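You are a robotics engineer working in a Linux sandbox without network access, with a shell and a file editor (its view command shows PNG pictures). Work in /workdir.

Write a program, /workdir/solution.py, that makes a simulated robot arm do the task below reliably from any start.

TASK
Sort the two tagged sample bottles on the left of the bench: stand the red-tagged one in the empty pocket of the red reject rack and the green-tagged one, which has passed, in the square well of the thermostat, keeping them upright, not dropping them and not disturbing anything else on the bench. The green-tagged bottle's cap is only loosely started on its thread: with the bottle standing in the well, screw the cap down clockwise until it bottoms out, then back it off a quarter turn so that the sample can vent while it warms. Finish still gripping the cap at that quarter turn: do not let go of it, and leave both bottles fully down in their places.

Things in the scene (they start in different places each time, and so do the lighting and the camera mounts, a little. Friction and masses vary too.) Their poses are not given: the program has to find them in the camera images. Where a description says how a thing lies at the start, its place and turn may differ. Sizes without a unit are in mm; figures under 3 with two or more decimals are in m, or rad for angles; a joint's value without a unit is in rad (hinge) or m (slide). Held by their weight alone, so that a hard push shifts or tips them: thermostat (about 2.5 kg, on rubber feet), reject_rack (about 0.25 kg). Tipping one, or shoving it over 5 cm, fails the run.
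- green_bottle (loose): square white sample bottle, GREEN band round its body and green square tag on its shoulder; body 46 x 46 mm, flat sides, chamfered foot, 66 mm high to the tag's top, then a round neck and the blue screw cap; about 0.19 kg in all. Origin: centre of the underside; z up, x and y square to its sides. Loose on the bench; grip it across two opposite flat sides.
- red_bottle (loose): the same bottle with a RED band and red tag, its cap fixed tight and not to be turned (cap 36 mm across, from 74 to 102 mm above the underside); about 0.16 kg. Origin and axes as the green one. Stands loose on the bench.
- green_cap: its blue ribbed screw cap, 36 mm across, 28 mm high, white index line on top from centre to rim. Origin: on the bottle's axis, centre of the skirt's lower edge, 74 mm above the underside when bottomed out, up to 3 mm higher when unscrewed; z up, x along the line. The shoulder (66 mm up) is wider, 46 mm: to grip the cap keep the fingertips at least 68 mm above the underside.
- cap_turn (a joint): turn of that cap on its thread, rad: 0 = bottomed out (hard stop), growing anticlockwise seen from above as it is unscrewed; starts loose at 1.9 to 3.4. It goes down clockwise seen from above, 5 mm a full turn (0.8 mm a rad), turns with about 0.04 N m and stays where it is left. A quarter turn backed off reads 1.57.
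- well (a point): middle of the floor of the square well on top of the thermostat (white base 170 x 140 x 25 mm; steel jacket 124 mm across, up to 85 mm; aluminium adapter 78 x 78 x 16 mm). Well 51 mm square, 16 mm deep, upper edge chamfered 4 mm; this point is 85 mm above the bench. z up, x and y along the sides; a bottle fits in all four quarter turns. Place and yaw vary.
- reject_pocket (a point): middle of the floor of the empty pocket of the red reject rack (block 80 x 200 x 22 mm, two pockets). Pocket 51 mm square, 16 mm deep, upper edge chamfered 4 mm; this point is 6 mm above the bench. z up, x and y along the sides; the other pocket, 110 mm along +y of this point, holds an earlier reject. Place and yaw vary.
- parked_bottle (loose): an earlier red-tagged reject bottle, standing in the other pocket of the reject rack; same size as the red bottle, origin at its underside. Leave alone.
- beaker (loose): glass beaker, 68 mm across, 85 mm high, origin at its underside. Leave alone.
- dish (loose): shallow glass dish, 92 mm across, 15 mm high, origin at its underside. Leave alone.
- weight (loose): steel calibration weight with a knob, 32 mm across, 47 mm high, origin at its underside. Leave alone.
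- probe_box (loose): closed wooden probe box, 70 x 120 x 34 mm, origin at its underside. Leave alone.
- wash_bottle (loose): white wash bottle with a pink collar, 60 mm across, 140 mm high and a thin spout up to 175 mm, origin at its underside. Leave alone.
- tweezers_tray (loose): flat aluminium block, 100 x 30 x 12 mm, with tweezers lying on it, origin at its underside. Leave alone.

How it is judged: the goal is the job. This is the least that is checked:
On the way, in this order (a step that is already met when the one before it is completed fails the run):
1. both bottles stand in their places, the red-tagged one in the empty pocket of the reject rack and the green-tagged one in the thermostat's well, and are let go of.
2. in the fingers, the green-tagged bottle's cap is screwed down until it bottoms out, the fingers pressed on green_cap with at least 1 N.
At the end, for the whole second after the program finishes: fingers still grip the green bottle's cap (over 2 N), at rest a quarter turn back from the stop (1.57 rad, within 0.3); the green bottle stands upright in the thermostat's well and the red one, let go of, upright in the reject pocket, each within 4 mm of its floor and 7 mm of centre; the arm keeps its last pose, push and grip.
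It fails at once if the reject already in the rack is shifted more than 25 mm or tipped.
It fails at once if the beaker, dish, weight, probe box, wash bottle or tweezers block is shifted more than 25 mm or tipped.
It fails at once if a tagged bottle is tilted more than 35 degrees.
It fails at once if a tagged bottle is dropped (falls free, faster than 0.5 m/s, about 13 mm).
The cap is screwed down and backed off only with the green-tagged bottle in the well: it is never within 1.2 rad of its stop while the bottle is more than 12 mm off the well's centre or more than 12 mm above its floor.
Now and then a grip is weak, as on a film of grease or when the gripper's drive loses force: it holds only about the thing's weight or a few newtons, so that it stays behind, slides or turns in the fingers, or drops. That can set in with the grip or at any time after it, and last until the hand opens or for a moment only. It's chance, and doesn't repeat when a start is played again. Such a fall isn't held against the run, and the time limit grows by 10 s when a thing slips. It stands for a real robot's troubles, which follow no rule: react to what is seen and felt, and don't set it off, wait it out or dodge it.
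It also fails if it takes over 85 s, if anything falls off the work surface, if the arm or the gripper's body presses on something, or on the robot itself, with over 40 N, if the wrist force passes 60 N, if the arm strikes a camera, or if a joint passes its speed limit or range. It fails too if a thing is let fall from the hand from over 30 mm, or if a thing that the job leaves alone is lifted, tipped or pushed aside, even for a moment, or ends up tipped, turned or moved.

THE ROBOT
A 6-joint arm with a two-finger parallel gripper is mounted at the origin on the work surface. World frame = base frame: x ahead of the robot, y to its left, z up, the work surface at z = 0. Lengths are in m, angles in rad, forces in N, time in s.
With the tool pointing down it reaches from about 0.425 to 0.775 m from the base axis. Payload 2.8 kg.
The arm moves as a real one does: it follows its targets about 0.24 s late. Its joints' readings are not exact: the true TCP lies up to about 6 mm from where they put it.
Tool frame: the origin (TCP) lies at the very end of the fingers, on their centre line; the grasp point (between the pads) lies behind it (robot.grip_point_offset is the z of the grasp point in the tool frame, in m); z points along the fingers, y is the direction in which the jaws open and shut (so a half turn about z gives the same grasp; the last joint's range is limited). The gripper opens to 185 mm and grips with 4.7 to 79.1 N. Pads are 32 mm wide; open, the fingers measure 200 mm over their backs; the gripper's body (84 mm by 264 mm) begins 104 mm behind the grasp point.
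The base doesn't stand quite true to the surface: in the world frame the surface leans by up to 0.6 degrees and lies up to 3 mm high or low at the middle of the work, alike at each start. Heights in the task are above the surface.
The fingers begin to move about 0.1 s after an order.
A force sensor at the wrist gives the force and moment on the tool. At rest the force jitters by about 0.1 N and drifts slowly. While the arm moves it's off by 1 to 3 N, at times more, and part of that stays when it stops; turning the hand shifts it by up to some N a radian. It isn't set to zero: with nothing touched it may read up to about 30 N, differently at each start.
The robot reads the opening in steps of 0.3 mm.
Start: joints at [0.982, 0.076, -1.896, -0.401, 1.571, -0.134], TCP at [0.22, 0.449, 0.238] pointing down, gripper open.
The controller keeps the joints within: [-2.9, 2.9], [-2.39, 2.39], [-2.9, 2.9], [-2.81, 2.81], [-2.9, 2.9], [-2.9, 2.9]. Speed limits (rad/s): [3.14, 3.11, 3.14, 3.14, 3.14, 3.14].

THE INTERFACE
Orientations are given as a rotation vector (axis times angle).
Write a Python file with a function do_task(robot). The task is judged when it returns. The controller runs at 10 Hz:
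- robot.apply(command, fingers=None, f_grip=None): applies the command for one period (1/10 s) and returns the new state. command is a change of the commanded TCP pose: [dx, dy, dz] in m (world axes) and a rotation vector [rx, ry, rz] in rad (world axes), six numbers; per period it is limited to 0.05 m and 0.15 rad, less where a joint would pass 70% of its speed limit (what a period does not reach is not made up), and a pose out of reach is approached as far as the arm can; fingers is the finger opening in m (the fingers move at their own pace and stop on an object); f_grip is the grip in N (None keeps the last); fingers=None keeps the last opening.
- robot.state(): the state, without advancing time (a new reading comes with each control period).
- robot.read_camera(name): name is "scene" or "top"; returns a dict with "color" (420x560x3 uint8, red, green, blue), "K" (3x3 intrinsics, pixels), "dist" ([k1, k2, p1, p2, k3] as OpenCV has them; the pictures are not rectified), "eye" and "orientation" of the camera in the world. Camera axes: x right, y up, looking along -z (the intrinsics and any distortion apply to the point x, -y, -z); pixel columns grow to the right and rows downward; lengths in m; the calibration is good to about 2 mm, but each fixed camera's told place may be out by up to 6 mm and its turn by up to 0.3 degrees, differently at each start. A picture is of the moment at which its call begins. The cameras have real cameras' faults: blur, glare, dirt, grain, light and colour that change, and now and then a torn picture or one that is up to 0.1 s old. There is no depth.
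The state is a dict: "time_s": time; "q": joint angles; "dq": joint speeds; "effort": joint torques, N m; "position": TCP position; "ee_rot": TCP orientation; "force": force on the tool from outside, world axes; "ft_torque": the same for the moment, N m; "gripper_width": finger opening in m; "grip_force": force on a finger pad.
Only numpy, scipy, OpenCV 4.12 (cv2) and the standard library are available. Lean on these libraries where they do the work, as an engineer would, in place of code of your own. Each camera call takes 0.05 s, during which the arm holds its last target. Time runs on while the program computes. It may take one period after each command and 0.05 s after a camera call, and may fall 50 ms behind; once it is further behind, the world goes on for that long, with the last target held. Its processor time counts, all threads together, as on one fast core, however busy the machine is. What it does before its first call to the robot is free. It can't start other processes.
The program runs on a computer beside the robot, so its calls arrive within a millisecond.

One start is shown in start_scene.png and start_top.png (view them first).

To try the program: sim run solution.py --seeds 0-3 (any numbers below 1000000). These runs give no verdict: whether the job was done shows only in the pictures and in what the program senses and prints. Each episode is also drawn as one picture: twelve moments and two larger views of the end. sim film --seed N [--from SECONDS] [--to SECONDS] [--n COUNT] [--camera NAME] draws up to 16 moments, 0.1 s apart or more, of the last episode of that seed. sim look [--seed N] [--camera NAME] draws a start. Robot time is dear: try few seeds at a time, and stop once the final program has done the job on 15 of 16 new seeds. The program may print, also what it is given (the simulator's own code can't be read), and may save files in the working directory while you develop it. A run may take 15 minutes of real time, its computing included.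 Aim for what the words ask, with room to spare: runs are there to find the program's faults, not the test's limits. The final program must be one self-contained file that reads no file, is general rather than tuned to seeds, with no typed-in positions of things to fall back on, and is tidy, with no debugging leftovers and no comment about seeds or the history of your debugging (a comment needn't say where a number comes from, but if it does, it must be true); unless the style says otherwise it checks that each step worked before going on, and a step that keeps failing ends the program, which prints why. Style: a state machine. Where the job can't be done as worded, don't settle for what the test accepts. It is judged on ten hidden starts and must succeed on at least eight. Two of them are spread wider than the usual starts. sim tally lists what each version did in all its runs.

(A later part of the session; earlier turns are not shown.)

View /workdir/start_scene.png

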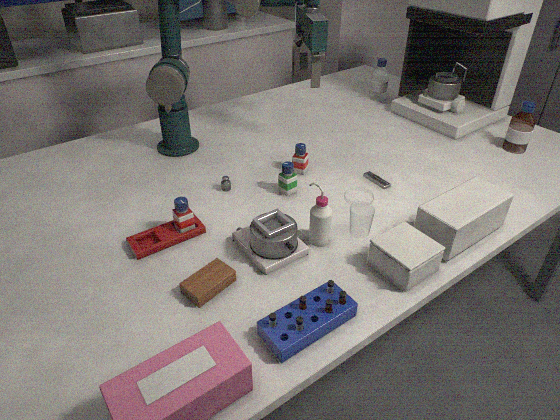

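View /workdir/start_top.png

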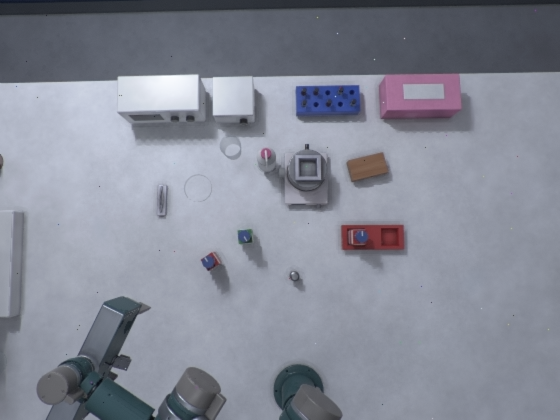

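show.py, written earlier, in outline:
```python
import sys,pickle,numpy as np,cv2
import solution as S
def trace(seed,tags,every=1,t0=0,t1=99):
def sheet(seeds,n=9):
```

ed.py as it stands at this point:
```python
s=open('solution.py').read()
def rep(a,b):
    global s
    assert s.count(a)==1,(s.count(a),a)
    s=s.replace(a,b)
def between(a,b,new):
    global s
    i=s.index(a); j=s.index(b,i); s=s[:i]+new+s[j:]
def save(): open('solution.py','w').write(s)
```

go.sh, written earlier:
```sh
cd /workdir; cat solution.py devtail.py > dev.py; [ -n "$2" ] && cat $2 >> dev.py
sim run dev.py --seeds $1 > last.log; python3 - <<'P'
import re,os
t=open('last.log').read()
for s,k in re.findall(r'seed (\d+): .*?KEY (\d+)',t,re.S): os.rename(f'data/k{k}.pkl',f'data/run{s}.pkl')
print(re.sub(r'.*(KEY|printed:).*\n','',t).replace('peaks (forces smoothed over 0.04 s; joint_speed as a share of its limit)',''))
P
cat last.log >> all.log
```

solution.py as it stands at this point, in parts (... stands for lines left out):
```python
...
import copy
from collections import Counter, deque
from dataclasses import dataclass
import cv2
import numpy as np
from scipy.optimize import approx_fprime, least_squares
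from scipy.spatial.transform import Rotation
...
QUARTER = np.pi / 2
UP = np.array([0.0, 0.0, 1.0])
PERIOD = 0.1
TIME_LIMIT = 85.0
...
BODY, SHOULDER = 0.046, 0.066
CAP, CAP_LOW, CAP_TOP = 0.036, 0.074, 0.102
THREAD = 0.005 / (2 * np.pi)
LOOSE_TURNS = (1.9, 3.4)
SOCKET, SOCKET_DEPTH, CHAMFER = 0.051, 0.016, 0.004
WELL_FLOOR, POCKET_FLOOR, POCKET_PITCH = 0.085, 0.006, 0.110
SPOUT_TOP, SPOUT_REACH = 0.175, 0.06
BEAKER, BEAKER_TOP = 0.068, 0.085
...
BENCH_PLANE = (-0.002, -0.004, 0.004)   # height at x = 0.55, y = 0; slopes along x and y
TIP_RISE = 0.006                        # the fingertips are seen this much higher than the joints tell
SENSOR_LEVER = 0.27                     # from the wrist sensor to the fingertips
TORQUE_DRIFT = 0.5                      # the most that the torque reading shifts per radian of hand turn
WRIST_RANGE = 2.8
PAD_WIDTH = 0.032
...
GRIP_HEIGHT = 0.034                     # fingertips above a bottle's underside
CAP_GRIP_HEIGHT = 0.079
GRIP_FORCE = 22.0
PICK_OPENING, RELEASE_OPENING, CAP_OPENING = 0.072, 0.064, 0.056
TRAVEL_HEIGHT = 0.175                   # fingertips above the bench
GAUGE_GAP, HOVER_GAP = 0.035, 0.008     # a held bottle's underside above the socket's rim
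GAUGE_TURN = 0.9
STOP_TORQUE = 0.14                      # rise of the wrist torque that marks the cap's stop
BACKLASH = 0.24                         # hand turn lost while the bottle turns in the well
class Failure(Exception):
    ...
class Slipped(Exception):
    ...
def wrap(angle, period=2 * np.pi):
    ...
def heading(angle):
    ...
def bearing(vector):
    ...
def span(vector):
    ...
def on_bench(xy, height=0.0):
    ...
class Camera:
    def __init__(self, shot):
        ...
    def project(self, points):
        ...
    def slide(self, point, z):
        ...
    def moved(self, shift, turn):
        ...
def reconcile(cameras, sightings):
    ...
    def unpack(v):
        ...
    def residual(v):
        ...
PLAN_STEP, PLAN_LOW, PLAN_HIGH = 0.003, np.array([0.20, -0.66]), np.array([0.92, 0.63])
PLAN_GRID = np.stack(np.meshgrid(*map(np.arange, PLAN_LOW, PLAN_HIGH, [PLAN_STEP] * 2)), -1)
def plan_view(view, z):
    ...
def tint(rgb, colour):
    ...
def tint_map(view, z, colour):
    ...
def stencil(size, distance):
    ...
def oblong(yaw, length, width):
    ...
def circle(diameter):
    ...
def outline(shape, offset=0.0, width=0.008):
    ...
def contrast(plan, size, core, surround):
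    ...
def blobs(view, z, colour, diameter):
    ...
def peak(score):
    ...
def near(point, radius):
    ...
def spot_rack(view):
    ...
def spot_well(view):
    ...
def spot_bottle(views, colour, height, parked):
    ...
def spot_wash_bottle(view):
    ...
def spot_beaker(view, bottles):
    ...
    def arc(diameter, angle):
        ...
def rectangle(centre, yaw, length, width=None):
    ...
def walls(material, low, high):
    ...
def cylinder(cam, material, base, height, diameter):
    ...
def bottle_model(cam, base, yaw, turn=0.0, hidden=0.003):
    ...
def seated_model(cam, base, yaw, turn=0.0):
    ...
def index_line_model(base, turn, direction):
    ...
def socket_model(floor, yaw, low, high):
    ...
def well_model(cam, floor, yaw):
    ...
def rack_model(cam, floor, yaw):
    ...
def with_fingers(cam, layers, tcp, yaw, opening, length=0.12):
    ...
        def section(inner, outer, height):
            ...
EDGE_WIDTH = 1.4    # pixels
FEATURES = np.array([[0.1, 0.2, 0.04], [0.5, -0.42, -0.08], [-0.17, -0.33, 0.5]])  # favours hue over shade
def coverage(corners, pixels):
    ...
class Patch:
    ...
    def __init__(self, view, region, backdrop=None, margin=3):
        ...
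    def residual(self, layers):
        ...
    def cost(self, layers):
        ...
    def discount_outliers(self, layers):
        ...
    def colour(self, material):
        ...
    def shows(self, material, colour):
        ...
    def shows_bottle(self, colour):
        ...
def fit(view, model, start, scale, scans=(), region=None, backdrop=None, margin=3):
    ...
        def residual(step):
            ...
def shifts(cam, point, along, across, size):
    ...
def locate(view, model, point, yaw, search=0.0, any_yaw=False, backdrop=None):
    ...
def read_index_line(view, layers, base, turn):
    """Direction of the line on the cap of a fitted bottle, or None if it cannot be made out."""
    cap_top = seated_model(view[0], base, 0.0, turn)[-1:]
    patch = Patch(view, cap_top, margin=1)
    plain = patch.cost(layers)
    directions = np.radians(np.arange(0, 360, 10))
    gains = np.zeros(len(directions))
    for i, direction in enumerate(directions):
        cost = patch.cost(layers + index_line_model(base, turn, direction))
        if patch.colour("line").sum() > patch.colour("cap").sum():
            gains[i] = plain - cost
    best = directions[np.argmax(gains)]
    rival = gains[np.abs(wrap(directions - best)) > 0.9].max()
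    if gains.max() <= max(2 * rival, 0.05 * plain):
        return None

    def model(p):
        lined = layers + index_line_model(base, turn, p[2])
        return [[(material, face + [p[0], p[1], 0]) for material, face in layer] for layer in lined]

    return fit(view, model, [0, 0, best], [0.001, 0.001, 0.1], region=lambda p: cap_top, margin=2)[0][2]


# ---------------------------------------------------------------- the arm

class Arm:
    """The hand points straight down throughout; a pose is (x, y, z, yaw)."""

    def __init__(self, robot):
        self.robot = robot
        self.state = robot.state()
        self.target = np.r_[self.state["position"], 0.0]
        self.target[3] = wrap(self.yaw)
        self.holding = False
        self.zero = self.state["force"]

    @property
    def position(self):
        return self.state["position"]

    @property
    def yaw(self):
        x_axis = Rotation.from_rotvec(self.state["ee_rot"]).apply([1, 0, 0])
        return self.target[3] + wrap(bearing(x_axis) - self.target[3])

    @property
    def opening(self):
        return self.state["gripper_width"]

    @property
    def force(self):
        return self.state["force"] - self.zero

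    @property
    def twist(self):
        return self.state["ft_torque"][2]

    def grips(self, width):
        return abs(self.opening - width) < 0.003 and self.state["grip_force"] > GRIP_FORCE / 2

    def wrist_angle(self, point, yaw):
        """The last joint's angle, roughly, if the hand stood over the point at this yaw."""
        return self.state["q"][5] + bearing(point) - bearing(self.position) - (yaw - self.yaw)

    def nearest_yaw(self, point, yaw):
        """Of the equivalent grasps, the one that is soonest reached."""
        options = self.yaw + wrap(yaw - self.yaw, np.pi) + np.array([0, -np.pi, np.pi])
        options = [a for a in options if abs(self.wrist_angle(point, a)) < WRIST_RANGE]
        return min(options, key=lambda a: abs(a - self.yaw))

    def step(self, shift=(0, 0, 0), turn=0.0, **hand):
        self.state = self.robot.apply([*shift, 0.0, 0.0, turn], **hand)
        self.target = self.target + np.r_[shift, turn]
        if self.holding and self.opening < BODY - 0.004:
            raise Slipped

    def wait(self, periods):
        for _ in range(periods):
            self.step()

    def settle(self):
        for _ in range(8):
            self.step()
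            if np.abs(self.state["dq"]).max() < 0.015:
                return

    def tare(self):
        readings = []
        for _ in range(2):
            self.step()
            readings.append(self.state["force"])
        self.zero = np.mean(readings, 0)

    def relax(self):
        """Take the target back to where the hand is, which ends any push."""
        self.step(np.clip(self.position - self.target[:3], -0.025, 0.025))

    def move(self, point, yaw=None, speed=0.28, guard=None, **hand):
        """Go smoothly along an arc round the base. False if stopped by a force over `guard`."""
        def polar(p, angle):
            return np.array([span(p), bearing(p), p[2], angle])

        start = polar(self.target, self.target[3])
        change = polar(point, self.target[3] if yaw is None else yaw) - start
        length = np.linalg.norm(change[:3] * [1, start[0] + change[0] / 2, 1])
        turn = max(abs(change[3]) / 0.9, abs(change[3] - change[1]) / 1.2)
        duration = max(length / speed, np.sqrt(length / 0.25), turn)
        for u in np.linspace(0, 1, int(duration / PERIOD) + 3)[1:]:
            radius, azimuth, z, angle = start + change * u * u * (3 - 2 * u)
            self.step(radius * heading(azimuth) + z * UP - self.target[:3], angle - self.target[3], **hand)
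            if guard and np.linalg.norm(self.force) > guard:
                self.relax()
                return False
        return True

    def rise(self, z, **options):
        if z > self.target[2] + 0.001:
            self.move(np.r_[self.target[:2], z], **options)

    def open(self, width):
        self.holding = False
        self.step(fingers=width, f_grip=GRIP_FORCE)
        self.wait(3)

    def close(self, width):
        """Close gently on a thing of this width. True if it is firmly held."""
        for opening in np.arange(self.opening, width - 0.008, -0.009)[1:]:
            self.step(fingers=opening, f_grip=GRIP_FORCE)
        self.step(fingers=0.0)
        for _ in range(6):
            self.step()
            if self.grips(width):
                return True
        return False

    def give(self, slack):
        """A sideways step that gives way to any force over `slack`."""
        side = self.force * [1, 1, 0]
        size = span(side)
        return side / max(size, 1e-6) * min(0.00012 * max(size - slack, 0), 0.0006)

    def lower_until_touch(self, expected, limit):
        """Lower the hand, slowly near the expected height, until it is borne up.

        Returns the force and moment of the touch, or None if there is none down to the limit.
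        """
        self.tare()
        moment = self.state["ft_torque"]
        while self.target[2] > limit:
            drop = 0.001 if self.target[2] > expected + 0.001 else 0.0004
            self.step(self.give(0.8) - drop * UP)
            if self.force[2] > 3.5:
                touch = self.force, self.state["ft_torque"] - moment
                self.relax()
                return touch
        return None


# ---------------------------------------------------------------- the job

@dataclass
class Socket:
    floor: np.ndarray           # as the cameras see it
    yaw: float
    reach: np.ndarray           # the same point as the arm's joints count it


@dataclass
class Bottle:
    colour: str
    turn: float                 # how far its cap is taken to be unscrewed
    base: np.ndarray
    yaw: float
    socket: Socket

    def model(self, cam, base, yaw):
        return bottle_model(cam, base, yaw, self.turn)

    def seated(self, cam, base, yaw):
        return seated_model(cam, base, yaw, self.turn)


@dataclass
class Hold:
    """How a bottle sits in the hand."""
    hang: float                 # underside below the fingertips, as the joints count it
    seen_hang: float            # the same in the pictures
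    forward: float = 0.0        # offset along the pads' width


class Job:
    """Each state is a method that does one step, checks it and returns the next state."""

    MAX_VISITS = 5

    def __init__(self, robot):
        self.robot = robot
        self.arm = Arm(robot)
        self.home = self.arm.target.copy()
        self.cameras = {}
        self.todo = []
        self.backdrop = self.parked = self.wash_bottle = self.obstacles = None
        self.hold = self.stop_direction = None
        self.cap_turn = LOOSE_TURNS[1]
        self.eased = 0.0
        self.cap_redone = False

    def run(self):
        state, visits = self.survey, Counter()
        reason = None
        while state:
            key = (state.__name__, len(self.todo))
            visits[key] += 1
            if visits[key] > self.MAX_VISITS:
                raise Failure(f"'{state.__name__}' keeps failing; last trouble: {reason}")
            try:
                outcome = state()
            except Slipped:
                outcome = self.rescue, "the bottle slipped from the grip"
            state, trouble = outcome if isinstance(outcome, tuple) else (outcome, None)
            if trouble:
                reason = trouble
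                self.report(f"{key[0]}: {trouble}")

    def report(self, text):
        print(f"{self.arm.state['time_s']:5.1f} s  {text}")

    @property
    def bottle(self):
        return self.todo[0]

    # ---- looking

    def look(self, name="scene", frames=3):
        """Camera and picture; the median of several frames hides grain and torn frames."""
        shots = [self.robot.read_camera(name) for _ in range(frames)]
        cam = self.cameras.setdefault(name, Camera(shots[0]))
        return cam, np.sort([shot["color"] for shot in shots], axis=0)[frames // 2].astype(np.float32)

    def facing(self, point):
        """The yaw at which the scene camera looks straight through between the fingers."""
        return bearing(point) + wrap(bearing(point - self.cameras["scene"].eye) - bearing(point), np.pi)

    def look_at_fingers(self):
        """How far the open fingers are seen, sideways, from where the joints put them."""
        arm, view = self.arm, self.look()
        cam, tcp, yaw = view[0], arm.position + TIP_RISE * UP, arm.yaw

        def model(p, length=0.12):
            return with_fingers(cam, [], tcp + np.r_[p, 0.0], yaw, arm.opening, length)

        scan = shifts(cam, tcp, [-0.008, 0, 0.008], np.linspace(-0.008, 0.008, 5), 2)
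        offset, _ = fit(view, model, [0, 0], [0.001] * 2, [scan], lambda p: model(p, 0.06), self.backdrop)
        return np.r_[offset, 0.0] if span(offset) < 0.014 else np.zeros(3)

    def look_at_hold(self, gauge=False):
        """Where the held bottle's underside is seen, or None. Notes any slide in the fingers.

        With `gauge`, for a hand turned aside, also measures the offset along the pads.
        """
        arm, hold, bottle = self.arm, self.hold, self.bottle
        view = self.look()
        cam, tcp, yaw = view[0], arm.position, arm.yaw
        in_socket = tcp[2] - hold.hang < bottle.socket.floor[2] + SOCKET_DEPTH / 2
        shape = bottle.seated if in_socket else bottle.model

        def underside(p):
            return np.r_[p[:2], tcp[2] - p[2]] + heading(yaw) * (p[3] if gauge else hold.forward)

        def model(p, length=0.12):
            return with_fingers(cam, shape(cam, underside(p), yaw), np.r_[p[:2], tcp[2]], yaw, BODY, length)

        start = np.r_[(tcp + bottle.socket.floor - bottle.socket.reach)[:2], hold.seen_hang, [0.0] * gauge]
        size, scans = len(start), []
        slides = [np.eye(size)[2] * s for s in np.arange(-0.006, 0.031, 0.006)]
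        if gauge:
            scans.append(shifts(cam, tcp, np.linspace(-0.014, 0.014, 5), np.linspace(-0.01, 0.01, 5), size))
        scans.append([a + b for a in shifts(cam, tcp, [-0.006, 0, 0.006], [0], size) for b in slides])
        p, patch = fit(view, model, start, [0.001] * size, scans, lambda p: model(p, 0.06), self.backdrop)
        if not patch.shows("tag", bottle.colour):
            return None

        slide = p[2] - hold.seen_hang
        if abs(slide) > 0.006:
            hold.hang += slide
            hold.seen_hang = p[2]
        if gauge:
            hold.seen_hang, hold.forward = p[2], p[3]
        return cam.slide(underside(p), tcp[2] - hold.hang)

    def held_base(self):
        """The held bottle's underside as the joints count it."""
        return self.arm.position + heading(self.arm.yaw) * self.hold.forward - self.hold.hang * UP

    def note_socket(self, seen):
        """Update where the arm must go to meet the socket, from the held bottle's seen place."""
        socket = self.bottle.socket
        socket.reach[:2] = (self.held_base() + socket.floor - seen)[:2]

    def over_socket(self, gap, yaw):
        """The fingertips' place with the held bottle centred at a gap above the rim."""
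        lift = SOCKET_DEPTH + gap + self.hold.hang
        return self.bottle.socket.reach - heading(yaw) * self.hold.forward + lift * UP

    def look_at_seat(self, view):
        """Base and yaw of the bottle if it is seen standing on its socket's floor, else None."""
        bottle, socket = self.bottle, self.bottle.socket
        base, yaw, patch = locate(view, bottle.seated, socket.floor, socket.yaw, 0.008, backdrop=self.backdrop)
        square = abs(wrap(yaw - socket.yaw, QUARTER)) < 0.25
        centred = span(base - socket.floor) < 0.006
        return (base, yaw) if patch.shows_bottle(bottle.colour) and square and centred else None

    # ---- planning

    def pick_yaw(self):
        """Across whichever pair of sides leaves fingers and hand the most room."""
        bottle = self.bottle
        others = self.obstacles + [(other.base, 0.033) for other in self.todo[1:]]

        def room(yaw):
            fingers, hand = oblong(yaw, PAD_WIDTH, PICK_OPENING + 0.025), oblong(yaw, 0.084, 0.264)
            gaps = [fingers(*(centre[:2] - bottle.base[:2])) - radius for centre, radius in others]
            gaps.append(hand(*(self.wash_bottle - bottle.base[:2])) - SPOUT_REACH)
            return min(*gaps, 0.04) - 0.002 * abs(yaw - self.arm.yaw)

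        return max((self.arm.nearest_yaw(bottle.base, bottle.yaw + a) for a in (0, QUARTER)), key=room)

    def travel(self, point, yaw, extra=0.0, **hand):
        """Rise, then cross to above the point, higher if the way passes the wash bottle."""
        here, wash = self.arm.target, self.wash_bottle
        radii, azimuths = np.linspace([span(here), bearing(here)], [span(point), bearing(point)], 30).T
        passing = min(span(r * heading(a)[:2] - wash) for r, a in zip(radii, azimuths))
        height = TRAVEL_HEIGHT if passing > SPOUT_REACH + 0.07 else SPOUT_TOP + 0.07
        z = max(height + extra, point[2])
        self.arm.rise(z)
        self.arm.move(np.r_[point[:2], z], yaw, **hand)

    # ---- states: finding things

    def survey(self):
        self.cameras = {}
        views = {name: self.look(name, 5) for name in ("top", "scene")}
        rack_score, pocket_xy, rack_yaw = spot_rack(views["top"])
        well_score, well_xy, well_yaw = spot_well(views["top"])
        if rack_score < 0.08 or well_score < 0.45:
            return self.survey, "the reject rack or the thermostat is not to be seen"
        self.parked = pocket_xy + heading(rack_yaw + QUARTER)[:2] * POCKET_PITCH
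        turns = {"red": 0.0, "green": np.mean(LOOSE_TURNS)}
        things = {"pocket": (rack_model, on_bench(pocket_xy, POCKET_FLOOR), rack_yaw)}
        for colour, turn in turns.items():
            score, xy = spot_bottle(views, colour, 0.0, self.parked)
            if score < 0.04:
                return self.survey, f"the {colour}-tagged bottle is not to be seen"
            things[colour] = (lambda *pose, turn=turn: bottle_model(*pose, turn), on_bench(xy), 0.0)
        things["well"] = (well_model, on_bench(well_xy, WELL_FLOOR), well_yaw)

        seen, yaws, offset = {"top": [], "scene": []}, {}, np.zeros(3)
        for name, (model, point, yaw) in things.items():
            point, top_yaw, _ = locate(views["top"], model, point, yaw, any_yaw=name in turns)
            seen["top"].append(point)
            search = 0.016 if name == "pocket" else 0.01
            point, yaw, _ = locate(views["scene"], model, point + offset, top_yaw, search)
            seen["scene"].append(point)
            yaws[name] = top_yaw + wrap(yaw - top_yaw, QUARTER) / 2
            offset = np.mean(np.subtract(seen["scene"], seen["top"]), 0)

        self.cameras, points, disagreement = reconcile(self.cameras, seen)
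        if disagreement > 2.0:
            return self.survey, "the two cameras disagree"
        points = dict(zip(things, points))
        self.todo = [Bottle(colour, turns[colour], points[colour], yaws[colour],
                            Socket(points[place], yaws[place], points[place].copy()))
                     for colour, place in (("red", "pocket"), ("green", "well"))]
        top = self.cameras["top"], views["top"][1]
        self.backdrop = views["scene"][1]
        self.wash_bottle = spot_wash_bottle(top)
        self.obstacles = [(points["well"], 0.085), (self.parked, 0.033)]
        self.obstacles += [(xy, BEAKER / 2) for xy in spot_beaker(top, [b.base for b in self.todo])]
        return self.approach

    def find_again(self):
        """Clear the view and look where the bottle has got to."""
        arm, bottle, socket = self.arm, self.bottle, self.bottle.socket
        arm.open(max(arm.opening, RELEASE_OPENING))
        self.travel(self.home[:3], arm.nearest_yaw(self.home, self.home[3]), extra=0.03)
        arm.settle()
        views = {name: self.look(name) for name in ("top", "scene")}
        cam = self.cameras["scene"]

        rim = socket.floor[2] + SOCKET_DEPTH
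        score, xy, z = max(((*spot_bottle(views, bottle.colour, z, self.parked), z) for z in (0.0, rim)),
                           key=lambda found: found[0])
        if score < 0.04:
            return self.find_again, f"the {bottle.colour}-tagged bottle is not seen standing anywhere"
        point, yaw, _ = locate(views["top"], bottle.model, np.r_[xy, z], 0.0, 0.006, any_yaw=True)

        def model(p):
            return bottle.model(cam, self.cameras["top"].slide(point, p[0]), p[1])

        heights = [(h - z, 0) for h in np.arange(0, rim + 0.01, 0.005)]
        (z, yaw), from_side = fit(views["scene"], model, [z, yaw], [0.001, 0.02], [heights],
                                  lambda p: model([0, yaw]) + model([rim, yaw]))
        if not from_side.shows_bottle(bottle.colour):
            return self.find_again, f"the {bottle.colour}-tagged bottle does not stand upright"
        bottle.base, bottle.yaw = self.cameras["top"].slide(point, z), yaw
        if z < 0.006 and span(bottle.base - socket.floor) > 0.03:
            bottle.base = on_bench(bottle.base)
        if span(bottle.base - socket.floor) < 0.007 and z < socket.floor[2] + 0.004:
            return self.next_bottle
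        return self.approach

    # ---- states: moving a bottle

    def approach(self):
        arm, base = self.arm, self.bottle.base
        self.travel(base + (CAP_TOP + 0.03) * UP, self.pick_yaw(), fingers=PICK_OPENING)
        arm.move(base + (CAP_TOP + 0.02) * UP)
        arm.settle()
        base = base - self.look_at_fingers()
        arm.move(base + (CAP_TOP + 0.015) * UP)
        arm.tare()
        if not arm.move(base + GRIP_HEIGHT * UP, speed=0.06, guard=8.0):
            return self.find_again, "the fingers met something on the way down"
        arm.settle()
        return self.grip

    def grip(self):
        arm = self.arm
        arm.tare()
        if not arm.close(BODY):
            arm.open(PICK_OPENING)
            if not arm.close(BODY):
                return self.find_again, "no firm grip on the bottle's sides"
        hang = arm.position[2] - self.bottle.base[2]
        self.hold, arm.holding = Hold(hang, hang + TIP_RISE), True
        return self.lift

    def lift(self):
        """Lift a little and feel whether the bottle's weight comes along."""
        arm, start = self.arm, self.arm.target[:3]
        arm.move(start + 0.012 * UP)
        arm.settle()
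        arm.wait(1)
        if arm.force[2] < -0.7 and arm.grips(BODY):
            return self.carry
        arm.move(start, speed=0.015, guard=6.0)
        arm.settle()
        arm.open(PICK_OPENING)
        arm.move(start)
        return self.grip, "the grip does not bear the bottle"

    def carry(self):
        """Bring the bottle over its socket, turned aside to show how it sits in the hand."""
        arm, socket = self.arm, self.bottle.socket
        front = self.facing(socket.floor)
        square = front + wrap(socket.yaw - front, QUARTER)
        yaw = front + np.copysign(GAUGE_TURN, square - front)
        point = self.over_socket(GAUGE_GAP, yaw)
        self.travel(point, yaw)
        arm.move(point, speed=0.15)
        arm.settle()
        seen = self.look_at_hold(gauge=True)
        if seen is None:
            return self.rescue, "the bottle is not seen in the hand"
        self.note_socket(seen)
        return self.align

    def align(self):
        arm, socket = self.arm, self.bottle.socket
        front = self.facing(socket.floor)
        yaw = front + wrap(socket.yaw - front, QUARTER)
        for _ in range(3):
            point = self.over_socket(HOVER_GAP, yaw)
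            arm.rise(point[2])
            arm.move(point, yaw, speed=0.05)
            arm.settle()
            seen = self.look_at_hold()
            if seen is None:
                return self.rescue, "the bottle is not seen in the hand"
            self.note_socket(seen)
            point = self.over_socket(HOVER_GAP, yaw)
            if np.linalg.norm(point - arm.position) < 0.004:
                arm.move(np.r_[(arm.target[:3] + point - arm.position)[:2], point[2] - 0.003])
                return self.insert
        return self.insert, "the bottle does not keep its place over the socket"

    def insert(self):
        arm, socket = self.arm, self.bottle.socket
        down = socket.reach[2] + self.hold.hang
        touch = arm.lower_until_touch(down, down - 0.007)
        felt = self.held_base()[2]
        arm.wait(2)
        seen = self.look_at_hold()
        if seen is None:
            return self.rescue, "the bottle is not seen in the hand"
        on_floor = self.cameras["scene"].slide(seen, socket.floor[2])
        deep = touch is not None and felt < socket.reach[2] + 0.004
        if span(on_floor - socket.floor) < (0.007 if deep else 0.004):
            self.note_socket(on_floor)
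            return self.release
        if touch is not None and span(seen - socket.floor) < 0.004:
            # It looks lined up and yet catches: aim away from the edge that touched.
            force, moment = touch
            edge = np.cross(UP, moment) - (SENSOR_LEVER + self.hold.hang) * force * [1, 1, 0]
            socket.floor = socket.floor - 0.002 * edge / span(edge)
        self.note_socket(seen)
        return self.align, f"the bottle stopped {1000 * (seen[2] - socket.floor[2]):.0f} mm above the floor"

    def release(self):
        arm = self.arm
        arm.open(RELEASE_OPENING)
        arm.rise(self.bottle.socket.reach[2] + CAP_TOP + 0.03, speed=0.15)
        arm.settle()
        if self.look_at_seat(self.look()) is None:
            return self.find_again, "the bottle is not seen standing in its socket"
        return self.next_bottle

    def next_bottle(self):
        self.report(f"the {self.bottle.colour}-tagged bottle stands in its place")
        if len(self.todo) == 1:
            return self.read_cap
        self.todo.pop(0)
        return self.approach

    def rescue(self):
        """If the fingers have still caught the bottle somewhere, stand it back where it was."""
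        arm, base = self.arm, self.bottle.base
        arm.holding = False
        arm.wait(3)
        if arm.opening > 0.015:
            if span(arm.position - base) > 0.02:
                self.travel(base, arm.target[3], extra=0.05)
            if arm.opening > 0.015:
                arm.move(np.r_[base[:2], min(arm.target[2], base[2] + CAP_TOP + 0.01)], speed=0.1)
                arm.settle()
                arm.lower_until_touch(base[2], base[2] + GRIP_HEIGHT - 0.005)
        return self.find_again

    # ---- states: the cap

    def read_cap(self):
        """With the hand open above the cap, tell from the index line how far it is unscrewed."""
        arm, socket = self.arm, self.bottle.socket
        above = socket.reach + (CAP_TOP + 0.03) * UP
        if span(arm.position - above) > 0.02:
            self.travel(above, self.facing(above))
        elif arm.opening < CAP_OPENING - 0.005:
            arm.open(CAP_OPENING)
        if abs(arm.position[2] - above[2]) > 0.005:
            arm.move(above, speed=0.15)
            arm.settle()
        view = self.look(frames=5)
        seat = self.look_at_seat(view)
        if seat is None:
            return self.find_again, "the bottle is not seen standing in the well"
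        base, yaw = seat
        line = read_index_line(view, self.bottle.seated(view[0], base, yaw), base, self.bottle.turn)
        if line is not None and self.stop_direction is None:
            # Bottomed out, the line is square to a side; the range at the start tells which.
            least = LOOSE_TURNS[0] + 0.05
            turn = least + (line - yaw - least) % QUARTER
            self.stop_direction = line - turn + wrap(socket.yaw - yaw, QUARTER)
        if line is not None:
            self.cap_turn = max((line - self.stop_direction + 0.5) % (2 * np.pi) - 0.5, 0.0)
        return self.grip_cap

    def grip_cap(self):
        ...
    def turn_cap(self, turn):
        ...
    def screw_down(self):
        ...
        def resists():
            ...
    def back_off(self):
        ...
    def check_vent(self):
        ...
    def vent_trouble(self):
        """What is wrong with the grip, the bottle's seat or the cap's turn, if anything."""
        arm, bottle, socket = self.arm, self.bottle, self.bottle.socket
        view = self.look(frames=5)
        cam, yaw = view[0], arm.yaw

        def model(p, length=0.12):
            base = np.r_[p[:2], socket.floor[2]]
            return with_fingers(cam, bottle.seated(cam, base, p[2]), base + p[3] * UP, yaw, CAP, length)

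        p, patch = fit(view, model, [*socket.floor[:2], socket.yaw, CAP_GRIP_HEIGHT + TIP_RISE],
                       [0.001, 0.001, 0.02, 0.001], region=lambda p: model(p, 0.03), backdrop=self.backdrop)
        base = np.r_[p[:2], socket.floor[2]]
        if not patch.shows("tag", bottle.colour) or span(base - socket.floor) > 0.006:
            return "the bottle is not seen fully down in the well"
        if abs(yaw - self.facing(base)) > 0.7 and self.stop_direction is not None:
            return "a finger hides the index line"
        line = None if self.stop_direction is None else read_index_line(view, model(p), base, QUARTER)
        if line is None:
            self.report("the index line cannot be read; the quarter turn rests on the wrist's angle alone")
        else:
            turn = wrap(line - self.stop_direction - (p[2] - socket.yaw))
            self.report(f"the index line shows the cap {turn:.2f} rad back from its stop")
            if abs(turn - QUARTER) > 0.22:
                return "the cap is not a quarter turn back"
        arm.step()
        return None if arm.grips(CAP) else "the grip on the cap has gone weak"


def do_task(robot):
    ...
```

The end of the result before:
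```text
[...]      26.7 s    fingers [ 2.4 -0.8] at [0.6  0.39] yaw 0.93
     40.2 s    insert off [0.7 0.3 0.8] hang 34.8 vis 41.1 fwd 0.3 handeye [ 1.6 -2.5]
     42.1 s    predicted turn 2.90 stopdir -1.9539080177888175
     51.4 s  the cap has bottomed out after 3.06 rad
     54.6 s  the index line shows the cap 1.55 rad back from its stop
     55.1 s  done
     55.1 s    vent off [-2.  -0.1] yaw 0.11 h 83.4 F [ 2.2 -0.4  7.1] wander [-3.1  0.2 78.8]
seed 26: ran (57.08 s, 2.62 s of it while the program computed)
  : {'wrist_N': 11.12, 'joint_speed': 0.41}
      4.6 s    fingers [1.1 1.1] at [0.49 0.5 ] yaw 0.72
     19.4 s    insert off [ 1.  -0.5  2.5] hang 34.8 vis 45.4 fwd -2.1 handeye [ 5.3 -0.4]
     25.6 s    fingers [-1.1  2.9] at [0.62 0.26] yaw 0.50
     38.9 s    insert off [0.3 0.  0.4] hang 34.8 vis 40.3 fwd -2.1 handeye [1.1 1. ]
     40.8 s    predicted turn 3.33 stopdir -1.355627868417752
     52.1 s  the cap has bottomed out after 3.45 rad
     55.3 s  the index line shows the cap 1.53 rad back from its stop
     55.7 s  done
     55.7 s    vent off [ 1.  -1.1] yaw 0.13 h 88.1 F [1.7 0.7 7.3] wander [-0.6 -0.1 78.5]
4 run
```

```bash
cd /workdir; cat > inj.py <<'E'
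_ap=_Proxy.apply; _cnt=Counter(); _on={}
def ap(s,c,**k):
    key=(s.tag,len(s.job.todo)); _cnt[key]+=1
    if k.get('fingers') is not None and k['fingers']>0.05: _on.clear()
    for tag,left,n,kind,dur in FAULTS:
        if key==(tag,left) and _cnt[key]==n: _on.update(kind=kind,dur=dur,w=s.job.arm.opening); print('INJECT',tag,kind)
    if _on:
        _on['dur']-=1; k['fingers']=_on['w']+.003 if _on['dur']>0 else 0.0
    st=_ap(s,c,**k)
    if _on:
        if _on['kind']=='hide' and _on['dur']>-3: st=dict(st,gripper_width=_on['w'],grip_force=22.)
        if _on['dur']<=-3: _on.clear()
    return st
_Proxy.apply=ap
_g=Job.grip
def g(self):
    d=LOW.pop(len(self.todo),0)
    if d: self.arm.move(self.arm.target[:3]+d*UP); self.arm.settle()
    r=_g(self)
    if d: self.hold.hang-=d; self.hold.seen_hang-=d
    return r
g.__name__='grip';Job.grip=g
E
run(){ (echo "FAULTS=$2; LOW=$3"; cat inj.py) > i.py; bash go.sh $1 i.py 2>&1 | grep -v -e fingers\ \\[ -e drawn; }
run 30 "[('carry',2,1,'hide',5),('back_off',1,8,'hide',8)]" "{}"
run 31 "[('screw_down',1,10,'hide',99)]" "{2:.014,1:.005}"
run 32 "[('align',1,3,'hide',3),('lift',2,1,'hide',99)]" "{}"
```

```text
seed 30: ran (76.59 s, 2.79 s of it while the program computed)
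  : {'wrist_N': 10.05, 'joint_speed': 0.39}
    INJECT carry hide
      9.6 s  carry: the bottle slipped from the grip
     24.5 s    carry off [ 3.4 -1.7 53. ] hang 34.8 vis 41.4 fwd 0.2 handeye [ 2.5 -1.9]
     26.5 s    align off [-0.8  0.4 24.9] hang 34.8 vis 41.2 fwd 0.2 handeye [ 1.4 -1.8]
     30.4 s    insert off [ 0.3 -0.6 -0.5] hang 34.8 vis 41.8 fwd 0.2 handeye [ 1.4 -1.8]
     32.4 s    seat [ 1.7 -1.1] yaw -0.01
     32.4 s  the red-tagged bottle stands in its place
     44.3 s    carry off [ 0.6 -2.6 52.7] hang 34.8 vis 41.0 fwd -3.3 handeye [ 3.2 -2.2]
     45.9 s    align off [-0.3  0.2 25. ] hang 34.8 vis 41.9 fwd -3.3 handeye [ 2.6 -1.9]
     49.7 s    insert off [0.8 0.3 0.5] hang 34.8 vis 41.6 fwd -3.3 handeye [ 2.7 -2.1]
     51.7 s    seat [0.7 0. ] yaw 0.02
     51.7 s  the green-tagged bottle stands in its place
     51.7 s    seat [0.7 0. ] yaw 0.01
     51.7 s    predicted turn 2.78 stopdir 1.6647392892745403
     60.3 s  the cap has bottomed out after 2.98 rad
    INJECT back_off hide
     63.5 s  the index line shows the cap 0.91 rad back from its stop
     63.5 s    vent off [-0.4  0. ] yaw 0.12 h 86.4 F [2.9 0.8 6.4] wander [-1.  -0.2 77.7]
     63.5 s  check_vent: the cap is not a quarter turn back
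     65.4 s    seat [ 0.1 -0.1] yaw 0.11
     65.4 s    predicted turn 1.02 stopdir 1.6647392892745403
     71.5 s  the cap has bottomed out after 1.19 rad
     74.7 s  the index line shows the cap 1.60 rad back from its stop
     75.2 s  done
     75.2 s    vent off [-0.  -0.3] yaw 0.13 h 90.0 F [2.  0.7 7. ] wander [-0.9 -0.2 80.1]
1 run

seed 31: ran (54.73 s, 3.52 s of it while the program computed)
  : {'wrist_N': 9.31, 'joint_speed': 0.34}
     14.8 s    carry off [ 6.3 -3.3 38.2] hang 49.6 vis 55.6 fwd -0.2 handeye [ 5.7 -3.3]
     16.8 s    align off [-0.2  0.5 24.9] hang 49.6 vis 57.1 fwd -0.2 handeye [ 5.3 -3.3]
     21.0 s    insert off [ 0.6 -0.5 -1.2] hang 49.6 vis 57.1 fwd -0.2 handeye [ 5.4 -3.3]
     22.8 s    seat [ 2.6 -1.4] yaw -0.02
     22.8 s  the red-tagged bottle stands in its place
     35.3 s    carry off [ 7.3 -6.6 53. ] hang 34.7 vis 45.5 fwd -3.1 handeye [ 9.6 -6.2]
     36.8 s    align off [ 0.   0.5 25.1] hang 34.7 vis 45.6 fwd -3.1 handeye [ 9.3 -5.8]
     38.5 s    insert off [ 1.1  0.3 17.9] hang 34.7 vis 45.4 fwd -3.1 handeye [ 9.  -5.9]
     38.5 s  insert: the bottle stopped 18 mm above the floor
     39.8 s    align off [-0.5  0.4 22.8] hang 34.7 vis 45.5 fwd -3.1 handeye [ 9.1 -5.7]
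     41.6 s    insert off [ 1.9 -0.5 16.9] hang 34.7 vis 45.7 fwd -3.1 handeye [ 9.1 -5.7]
     41.6 s  insert: the bottle stopped 17 mm above the floor
     42.8 s    align off [ 0.2  1.9 23.7] hang 34.7 vis 45.9 fwd -3.1 handeye [ 9.1 -5.8]
     45.8 s    insert off [ 1.  -1.7  5.5] hang 34.7 vis 45.4 fwd -3.1 handeye [ 9.2 -5.8]
     45.8 s  insert: the bottle stopped 5 mm above the floor
     46.9 s    align off [-0.4 -0.8 23.6] hang 34.7 vis 45.3 fwd -3.1 handeye [ 9.1 -5.8]
     49.9 s    insert off [1.5 1.1 5.7] hang 34.7 vis 45.5 fwd -3.1 handeye [ 9.  -5.7]
     49.9 s  insert: the bottle stopped 6 mm above the floor
     51.1 s    align off [ 1.2  2.8 25. ] hang 34.7 vis 45.4 fwd -3.1 handeye [ 9.2 -6.3]
     53.1 s    insert off [-0.8 -1.9 13.9] hang 34.7 vis 45.7 fwd -3.1 handeye [ 9.3 -5.9]
     53.1 s  insert: the bottle stopped 14 mm above the floor
    Stopped: 'align' keeps failing; last trouble: the bottle stopped 14 mm above the floor
1 run

seed 32: ran (81.68 s, 3.23 s of it while the program computed)
  : {'wrist_N': 34.14, 'joint_speed': 0.49}
    INJECT lift hide
     10.4 s  lift: the grip does not bear the bottle
     17.1 s    carry off [ 2.6  3.6 53. ] hang 34.8 vis 40.3 fwd 4.0 handeye [-1.2  1. ]
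     18.9 s    align off [-0.1  0.3 24.9] hang 34.8 vis 40.8 fwd 4.0 handeye [-1.6  0.8]
     22.6 s    insert off [ 0.3 -0.6  0.4] hang 34.8 vis 40.5 fwd 4.0 handeye [-1.6  0.8]
     24.6 s    seat [ 0.8 -1.2] yaw -0.00
     24.6 s  the red-tagged bottle stands in its place
     35.7 s    carry off [-5.7  1.6 52.6] hang 34.8 vis 40.1 fwd -4.7 handeye [-1.6  2.4]
    INJECT align hide
     36.8 s  align: the bottle slipped from the grip
     59.6 s    carry off [-0.9  0.4 52.6] hang 34.8 vis 39.6 fwd -1.3 handeye [-1.7  2.5]
     61.3 s    align off [ 0.2  0.4 25. ] hang 34.8 vis 40.4 fwd -1.3 handeye [-1.9  2.6]
     65.1 s    insert off [ 0.4 -0.3  0.5] hang 34.8 vis 41.3 fwd -1.3 handeye [-2.   2.5]
     67.0 s    seat [ 0.9 -0.6] yaw -0.01
     67.0 s  the green-tagged bottle stands in its place
     67.0 s    seat [ 0.9 -0.6] yaw -0.01
     67.0 s    predicted turn 3.21 stopdir 2.9691885104109397
     76.7 s  the cap has bottomed out after 3.32 rad
     79.9 s  the index line cannot be read; the quarter turn rests on the wrist's angle alone
     80.3 s  done
     80.3 s    vent off [-1.2  1.1] yaw 0.02 h 86.0 F [1.4 0.9 6.6] wander [-2.   1.2 78.7]
1 run
```

```bash
cd /workdir; python3 - <<'E'
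from show import *
L,I,F=pickle.load(open('data/run31.pkl','rb'));last=None
for i,(t,c,s) in enumerate(L):
    if t!=last: f0=np.mean([x[2]['force'] for x in L[i:i+2]],0);m0=L[i+1][2]['ft_torque'];done=0
    last=t
    if t=='insert' and (s['force']-f0)[2]>3.5 and not done:
        f=s['force']-f0;m=s['ft_torque']-m0;done=1
        print(s['time_s'],f,(np.cross(S.UP,m)-.305*f*[1,1,0])/f[2]*1e3,(np.cross(S.UP,m)-.29*f*[1,1,0])/f[2]*1e3)
trace(32,['align','rescue'],1,36,38);trace(32,['rescue','find_again'],5,38,55);sheet([32],14)
E
sim film --seed 32 --from 36 --to 56 --n 16
```

```text
20.6667 [-0.368  1.68   4.522] [-30.201 -42.316   0.   ] [-31.42  -36.745   0.   ]
38.225 [ 2.142 -1.067  5.608] [-16.197  -1.389   0.   ] [-10.467  -4.243   0.   ]
41.325 [-0.743 -3.962  4.432] [-22.748  37.649   0.   ] [-25.264  24.24    0.   ]
45.4583 [-0.792  0.225  4.623] [-28.572  17.38    0.   ] [-31.14   18.111   0.   ]
49.55 [-1.013  0.104  3.889] [ 4.212 20.597  0.   ] [ 0.303 20.999  0.   ]
52.8417 [-1.929  5.339  7.206] [-12.375 -31.969   0.   ] [-16.39  -20.855   0.   ]
align 36.1 [643.5 -86.8 166.9] [0.4 0.5 2.5] 0.35 [-0.3 -0.  -0. ] -0.001 46.0 22.0
align 36.2 [644.2 -87.2 163.9] [-0.   0.7  5.4] 0.29 [-0.4 -0.   0.4] 0.010 46.0 22.0
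align 36.3 [645.1 -87.7 159.5] [-0.3  1.   9.1] 0.20 [-0.5 -0.2  0.4] 0.004 46.0 22.0
align 36.4 [646.3 -88.3 154.6] [ 0.   1.1 12.6] 0.10 [-0.7  0.7  3.1] 0.026 48.5 0.0
align 36.5 [647.4 -88.9 149.6] [-0.2  1.1 14.1] -0.00 [ 0.6 -1.2  3.5] 0.028 49.1 0.3
align 36.6 [648.4 -89.4 145.3] [-0.2  1.1 14. ] -0.09 [ 0.4 -1.   3.1] 0.022 37.4 0.2
align 36.7 [649.1 -89.8 142.3] [ 1.5  0.6 14.1] -0.15 [ 2.8 -0.5 10.8] 0.117 35.2 22.7
align 36.8 [649.4 -89.9 141.1] [ 2.5  0.1 11.8] -0.17 [-0.  -1.4 18.8] 0.043 35.2 22.4
rescue 36.9 [649.4 -89.9 141.1] [ 4.7 -0.7 11.2] -0.17 [-3.   1.3  6.5] 0.088 35.2 25.9
rescue 37.0 [649.4 -89.9 141.1] [ 5.8 -0.9 10.9] -0.17 [-7.   2.6 11.6] 0.172 35.2 30.7
rescue 37.1 [649.4 -89.9 141.1] [ 6.2 -1.1 10.8] -0.17 [-8.9  2.7 14. ] 0.238 35.2 32.2
rescue 37.2 [649.4 -89.9 145.7] [ 6.4 -1.1  6.1] -0.17 [-9.9  2.9 14.8] 0.253 35.2 32.9
rescue 37.3 [649.4 -89.9 157.7] [ 6.4 -1.1 -5.9] -0.17 [-9.8  2.8 14.7] 0.270 35.2 33.0
rescue 37.4 [649.4 -89.9 174.1] [  4.6  -0.6 -22. ] -0.17 [-1.6  1.4  0.3] 0.085 35.2 23.9
rescue 37.5 [649.4 -89.9 192. ] [  0.4   0.4 -37.5] -0.17 [  1.1   2.1 -20.5] 0.068 35.2 22.0
rescue 37.6 [649.4 -89.9 208.4] [ -1.2   0.8 -43.8] -0.17 [ -0.1   2.  -20. ] 0.041 35.2 22.1
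rescue 37.7 [649.4 -89.9 220.4] [ -0.3   0.5 -39.5] -0.17 [  0.4   1.  -19.3] 0.035 35.2 22.1
rescue 37.8 [649.4 -89.9 225. ] [  0.5   0.3 -28.1] -0.17 [  0.4   1.1 -18.2] 0.034 35.2 22.1
rescue 37.9 [646.6 -84.4 225. ] [  3.8  -5.3 -15.7] -0.17 [  0.5   0.9 -18. ] 0.043 35.2 22.1
rescue 38.1 [625.3 -46.9 225. ] [ 22.1 -38.7  -1.9] -0.17 [  1.   -0.5 -17.4] 0.023 35.2 22.1
rescue 38.6 [506.7  88.7 225. ] [ 63.6 -61.3   1.5] -0.17 [  0.7   1.9 -18.6] 0.024 35.2 22.1
rescue 39.1 [421.3 142.7 225. ] [ 28.1 -15.3   1.9] -0.17 [ -0.9   1.7 -18.7] 0.032 35.2 22.1
rescue 39.6 [421.3 142.7 187.4] [ 1.8 -0.1 26.3] -0.17 [ -0.3   1.6 -18.1] 0.038 35.2 22.1
rescue 40.1 [421.3 142.7 126.5] [ 1.4  0.2 29. ] -0.17 [  0.2   1.9 -18.3] 0.044 35.2 22.1
rescue 40.6 [421.3 142.7 111.1] [ 0.4 -0.   3.6] -0.17 [  0.3   1.7 -19.4] 0.043 35.2 22.1
rescue 41.1 [421.3 142.7 111.1] [0.4 0.4 1. ] -0.17 [  0.    1.3 -19. ] 0.034 35.2 22.1
rescue 41.6 [421.3 142.7 106.1] [0.3 0.4 3. ] -0.17 [  0.1   1.5 -18.8] 0.050 35.2 22.1
rescue 42.1 [421.3 142.7 101.1] [0.3 0.4 3.1] -0.17 [ -0.2   1.5 -18.8] 0.033 35.2 22.1
rescue 42.6 [421.3 142.7  96.1] [0.3 0.4 3.1] -0.17 [ -0.3   1.5 -18.8] 0.044 35.2 22.1
rescue 43.1 [421.3 142.7  91.1] [0.3 0.4 3.1] -0.17 [ -0.2   1.1 -19. ] 0.036 35.2 22.1
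rescue 43.6 [421.3 142.7  86.1] [0.3 0.4 3.1] -0.17 [ -0.4   1.3 -18.8] 0.032 35.2 22.1
rescue 44.1 [421.3 142.7  81.1] [0.3 0.4 3.1] -0.17 [  0.    1.5 -19. ] 0.044 35.2 22.1
rescue 44.6 [421.3 142.7  76.1] [0.3 0.4 3.1] -0.17 [ -0.    1.4 -18.7] 0.045 35.2 22.1
rescue 45.1 [421.3 142.7  71.1] [0.3 0.4 3.1] -0.17 [  0.3   1.4 -18.9] 0.043 35.2 22.1
rescue 45.6 [421.3 142.7  66.1] [0.8 0.5 3.5] -0.17 [ -0.7   0.3 -13.9] 0.034 35.2 22.5
find_a 46.1 [422.1 143.2  69.6] [-1.8 -0.3 -1.6] -0.17 [ 0.2  2.2 -8.4] 0.010 63.6 0.0
find_a 46.6 [422.1 143.2 153.7] [ -0.6  -0.1 -52.4] -0.17 [ 0.1  1.9 -9.7] 0.015 63.9 0.0
find_a 47.1 [422.1 143.2 237.7] [  2.    0.7 -26.6] -0.17 [ 0.5  2.1 -7.3] 0.005 63.9 0.0
find_a 47.6 [399.9 223.7 237.7] [ 16.  -50.1   2. ] 0.13 [ 1.   1.3 -7.9] -0.019 63.9 0.0
find_a 48.1 [312.4 367.7 237.7] [ 48.7 -65.6   2.1] 0.71 [ 1.7  1.8 -6.9] -0.079 63.9 0.0
find_a 48.6 [223.  446.3 237.7] [ 35.4 -26.4   2.3] 1.10 [ 0.4  3.1 -9.4] -0.133 63.9 0.0
find_a 49.1 [219.3 448.8 237.7] [ 1.3 -0.4  1.1] 1.12 [ 0.7  2.3 -8.4] -0.132 63.9 0.0
picture: /workdir/pics/part_1_32.png
```

```bash
cd /workdir; python3 - <<'E'
from ed import *
between('    def lower_until_touch','# ---------------------------------------------------------------- the job','''    def lower_until_touch(self, expected, limit):
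        """Lower the hand, slowly near the expected height, until it is borne up. False at the limit."""
        self.tare()
        while self.target[2] > limit:
            drop = 0.001 if self.target[2] > expected + 0.001 else 0.0004
            self.step(self.give(0.8) - drop * UP)
            if self.force[2] > 3.5:
                self.relax()
                return True
        return False

    def touch_side(self, below):
        """Direction from the hand's axis to a touch this far below the fingertips."""
        moment = self.state["ft_torque"] - self.zero_moment
        return np.cross(UP, moment) - (SENSOR_LEVER + below) * self.force * [1, 1, 0]


''')
rep('''        self.zero = self.state["force"]

''','''        self.zero_force, self.zero_moment = self.state["force"], self.state["ft_torque"]

''')
rep('self.state["force"] - self.zero\n','self.state["force"] - self.zero_force\n')
rep('''            readings.append(self.state["force"])
        self.zero = np.mean(readings, 0)''','''            readings.append([self.state["force"], self.state["ft_torque"]])
        self.zero_force, self.zero_moment = np.mean(readings, 0)''')
between('    def insert(self):','    def release','''    def insert(self):
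        arm, socket, cam = self.arm, self.bottle.socket, self.cameras["scene"]
        down = socket.reach[2] + self.hold.hang
        touched = arm.lower_until_touch(down, down - 0.009)
        arm.wait(2)
        seen = self.look_at_hold()
        if seen is None:
            return self.rescue, "the bottle is not seen in the hand"
        on_floor = cam.slide(seen, socket.floor[2])
        if span(on_floor - socket.floor) < 0.007:
            self.note_socket(on_floor)
            return self.release

        height = seen[2] - socket.floor[2]
        if touched and span(seen - socket.floor) < 0.004:
            # It looks lined up and yet catches, so it is off along the line of sight: on the far
            # edge if it hangs lower than thought. The higher on the chamfer, the farther off.
            far = np.sign(arm.touch_side(self.hold.hang) @ (seen - cam.eye))
            error = far * 0.55 * (np.clip(height, 0.01, SOCKET_DEPTH) - 0.007)
            self.hold.hang += error
            seen = cam.slide(seen, seen[2] - error)
        self.note_socket(seen)
        return self.align, f"the bottle stopped {1000 * height:.0f} mm above the floor"

''')
between('    def rescue(self):','    # ---- states: the cap','''    def rescue(self):
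        """If the fingers have still caught the bottle, set it down in its socket or where it stood."""
        arm, base, socket = self.arm, self.bottle.base, self.bottle.socket
        arm.holding = False
        arm.relax()
        arm.wait(2)
        at_socket = span(arm.position - socket.reach) < 0.015
        ground = socket.reach if at_socket else base
        if arm.opening > 0.015 and span(arm.position - ground) > 0.02:
            self.travel(ground, arm.target[3], extra=0.05)
        clear = ground[2] + CAP_TOP + (SOCKET_DEPTH if at_socket else 0.005)
        if arm.opening > 0.015 and arm.target[2] > clear:
            arm.move(np.r_[ground[:2], clear], speed=0.1)
            arm.settle()
        if arm.opening > 0.015 and arm.force[2] < 2.0:
            arm.lower_until_touch(ground[2], ground[2] + GRIP_HEIGHT - 0.005)
        return self.release if at_socket else self.find_again

''')
rep("    reach: np.ndarray           # the same point as the arm's joints count it\n","    reach: np.ndarray           # the same point as the arm's joints count it\n    reach_checked: bool = False\n")
rep("        socket.reach[:2] = (self.held_base() + socket.floor - seen)[:2]\n","        socket.reach[:2] = (self.held_base() + socket.floor - seen)[:2]\n        socket.reach_checked = True\n")
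rep('''        view = self.look(frames=5)
        seat =''','''        if not socket.reach_checked:
            socket.reach, socket.reach_checked = socket.floor - self.look_at_fingers(), True
        view = self.look(frames=5)
        seat =''')
save()
E
grep -n "arm.force\[2\] < 2.0" solution.py; sed -n '/^class Job/,$p' solution.py | head -330 >/dev/null
run(){ (echo "FAULTS=$2; LOW=$3"; cat inj.py) > i.py; bash go.sh $1 i.py 2>&1 | grep -v -e fingers\ \\[ -e drawn -e ' seat '; }
run 31 "[('screw_down',1,10,'hide',99)]" "{1:.005}"
run 32 "[('align',1,3,'hide',3),('align',2,3,'hide',4)]" "{}"
```

```text
1020:        if arm.opening > 0.015 and arm.force[2] < 2.0:
seed 31: ran (73.5 s, 3.2 s of it while the program computed)
  : {'wrist_N': 12.84, 'joint_speed': 0.41}
     14.1 s    carry off [ 7.4 -3.4 53. ] hang 34.8 vis 41.1 fwd -0.0 handeye [ 6.7 -3.6]
     16.1 s    align off [-0.3  0.6 24.9] hang 34.8 vis 41.7 fwd -0.0 handeye [ 6.  -3.4]
     20.1 s    insert off [-0.2 -0.2 -0.7] hang 34.8 vis 43.4 fwd -0.0 handeye [ 5.5 -3.3]
     22.0 s  the red-tagged bottle stands in its place
     34.7 s    carry off [ 7.2 -6.9 52.5] hang 34.7 vis 45.7 fwd -3.3 handeye [ 9.8 -6.3]
     36.3 s    align off [-0.1  0.5 25. ] hang 34.7 vis 46.0 fwd -3.3 handeye [ 9.4 -5.9]
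     38.0 s    insert off [ 1.   0.3 18. ] hang 34.7 vis 45.5 fwd -3.3 handeye [ 9.1 -6. ]
     38.0 s  insert: the bottle stopped 18 mm above the floor
     39.5 s    align off [ 0.6  0.4 25.5] hang 39.6 vis 45.7 fwd -3.3 handeye [ 4.7 -3. ]
     43.2 s    insert off [ 0.4 -0.   0.6] hang 39.6 vis 45.8 fwd -3.3 handeye [ 4.5 -2.7]
     45.1 s  the green-tagged bottle stands in its place
     45.1 s    predicted turn 2.73 stopdir -0.021766157829456678
    INJECT screw_down hide
     55.3 s  screw_down: the cap's stop was not reached
     56.8 s    predicted turn 2.15 stopdir -0.021766157829456678
     66.6 s  the cap has bottomed out after 2.22 rad
     71.7 s  the index line shows the cap 1.71 rad back from its stop
     72.2 s  done
     72.2 s    vent off [-0.4 -1.9] yaw 0.02 h 86.6 F [-1.9 -1.3  6.2] wander [-0.4 -1.9 79.3]
1 run

seed 32: ran (29.24 s, 3.34 s of it while the program computed)
  : {'wrist_N': 2.48, 'joint_speed': 0.42}
     13.9 s    carry off [ 2.8  3.7 53. ] hang 34.8 vis 40.3 fwd 4.1 handeye [-1.2  0.9]
    INJECT align hide
     15.1 s  align: the bottle slipped from the grip
     17.0 s  release: the bottle is not seen standing in its socket
     22.4 s  find_again: the red-tagged bottle is not seen standing anywhere
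     23.7 s  find_again: the red-tagged bottle is not seen standing anywhere
     25.1 s  find_again: the red-tagged bottle is not seen standing anywhere
     26.2 s  find_again: the red-tagged bottle is not seen standing anywhere
     27.4 s  find_again: the red-tagged bottle is not seen standing anywhere
    Stopped: 'find_again' keeps failing; last trouble: the red-tagged bottle is not seen standing anywhere
1 run
```

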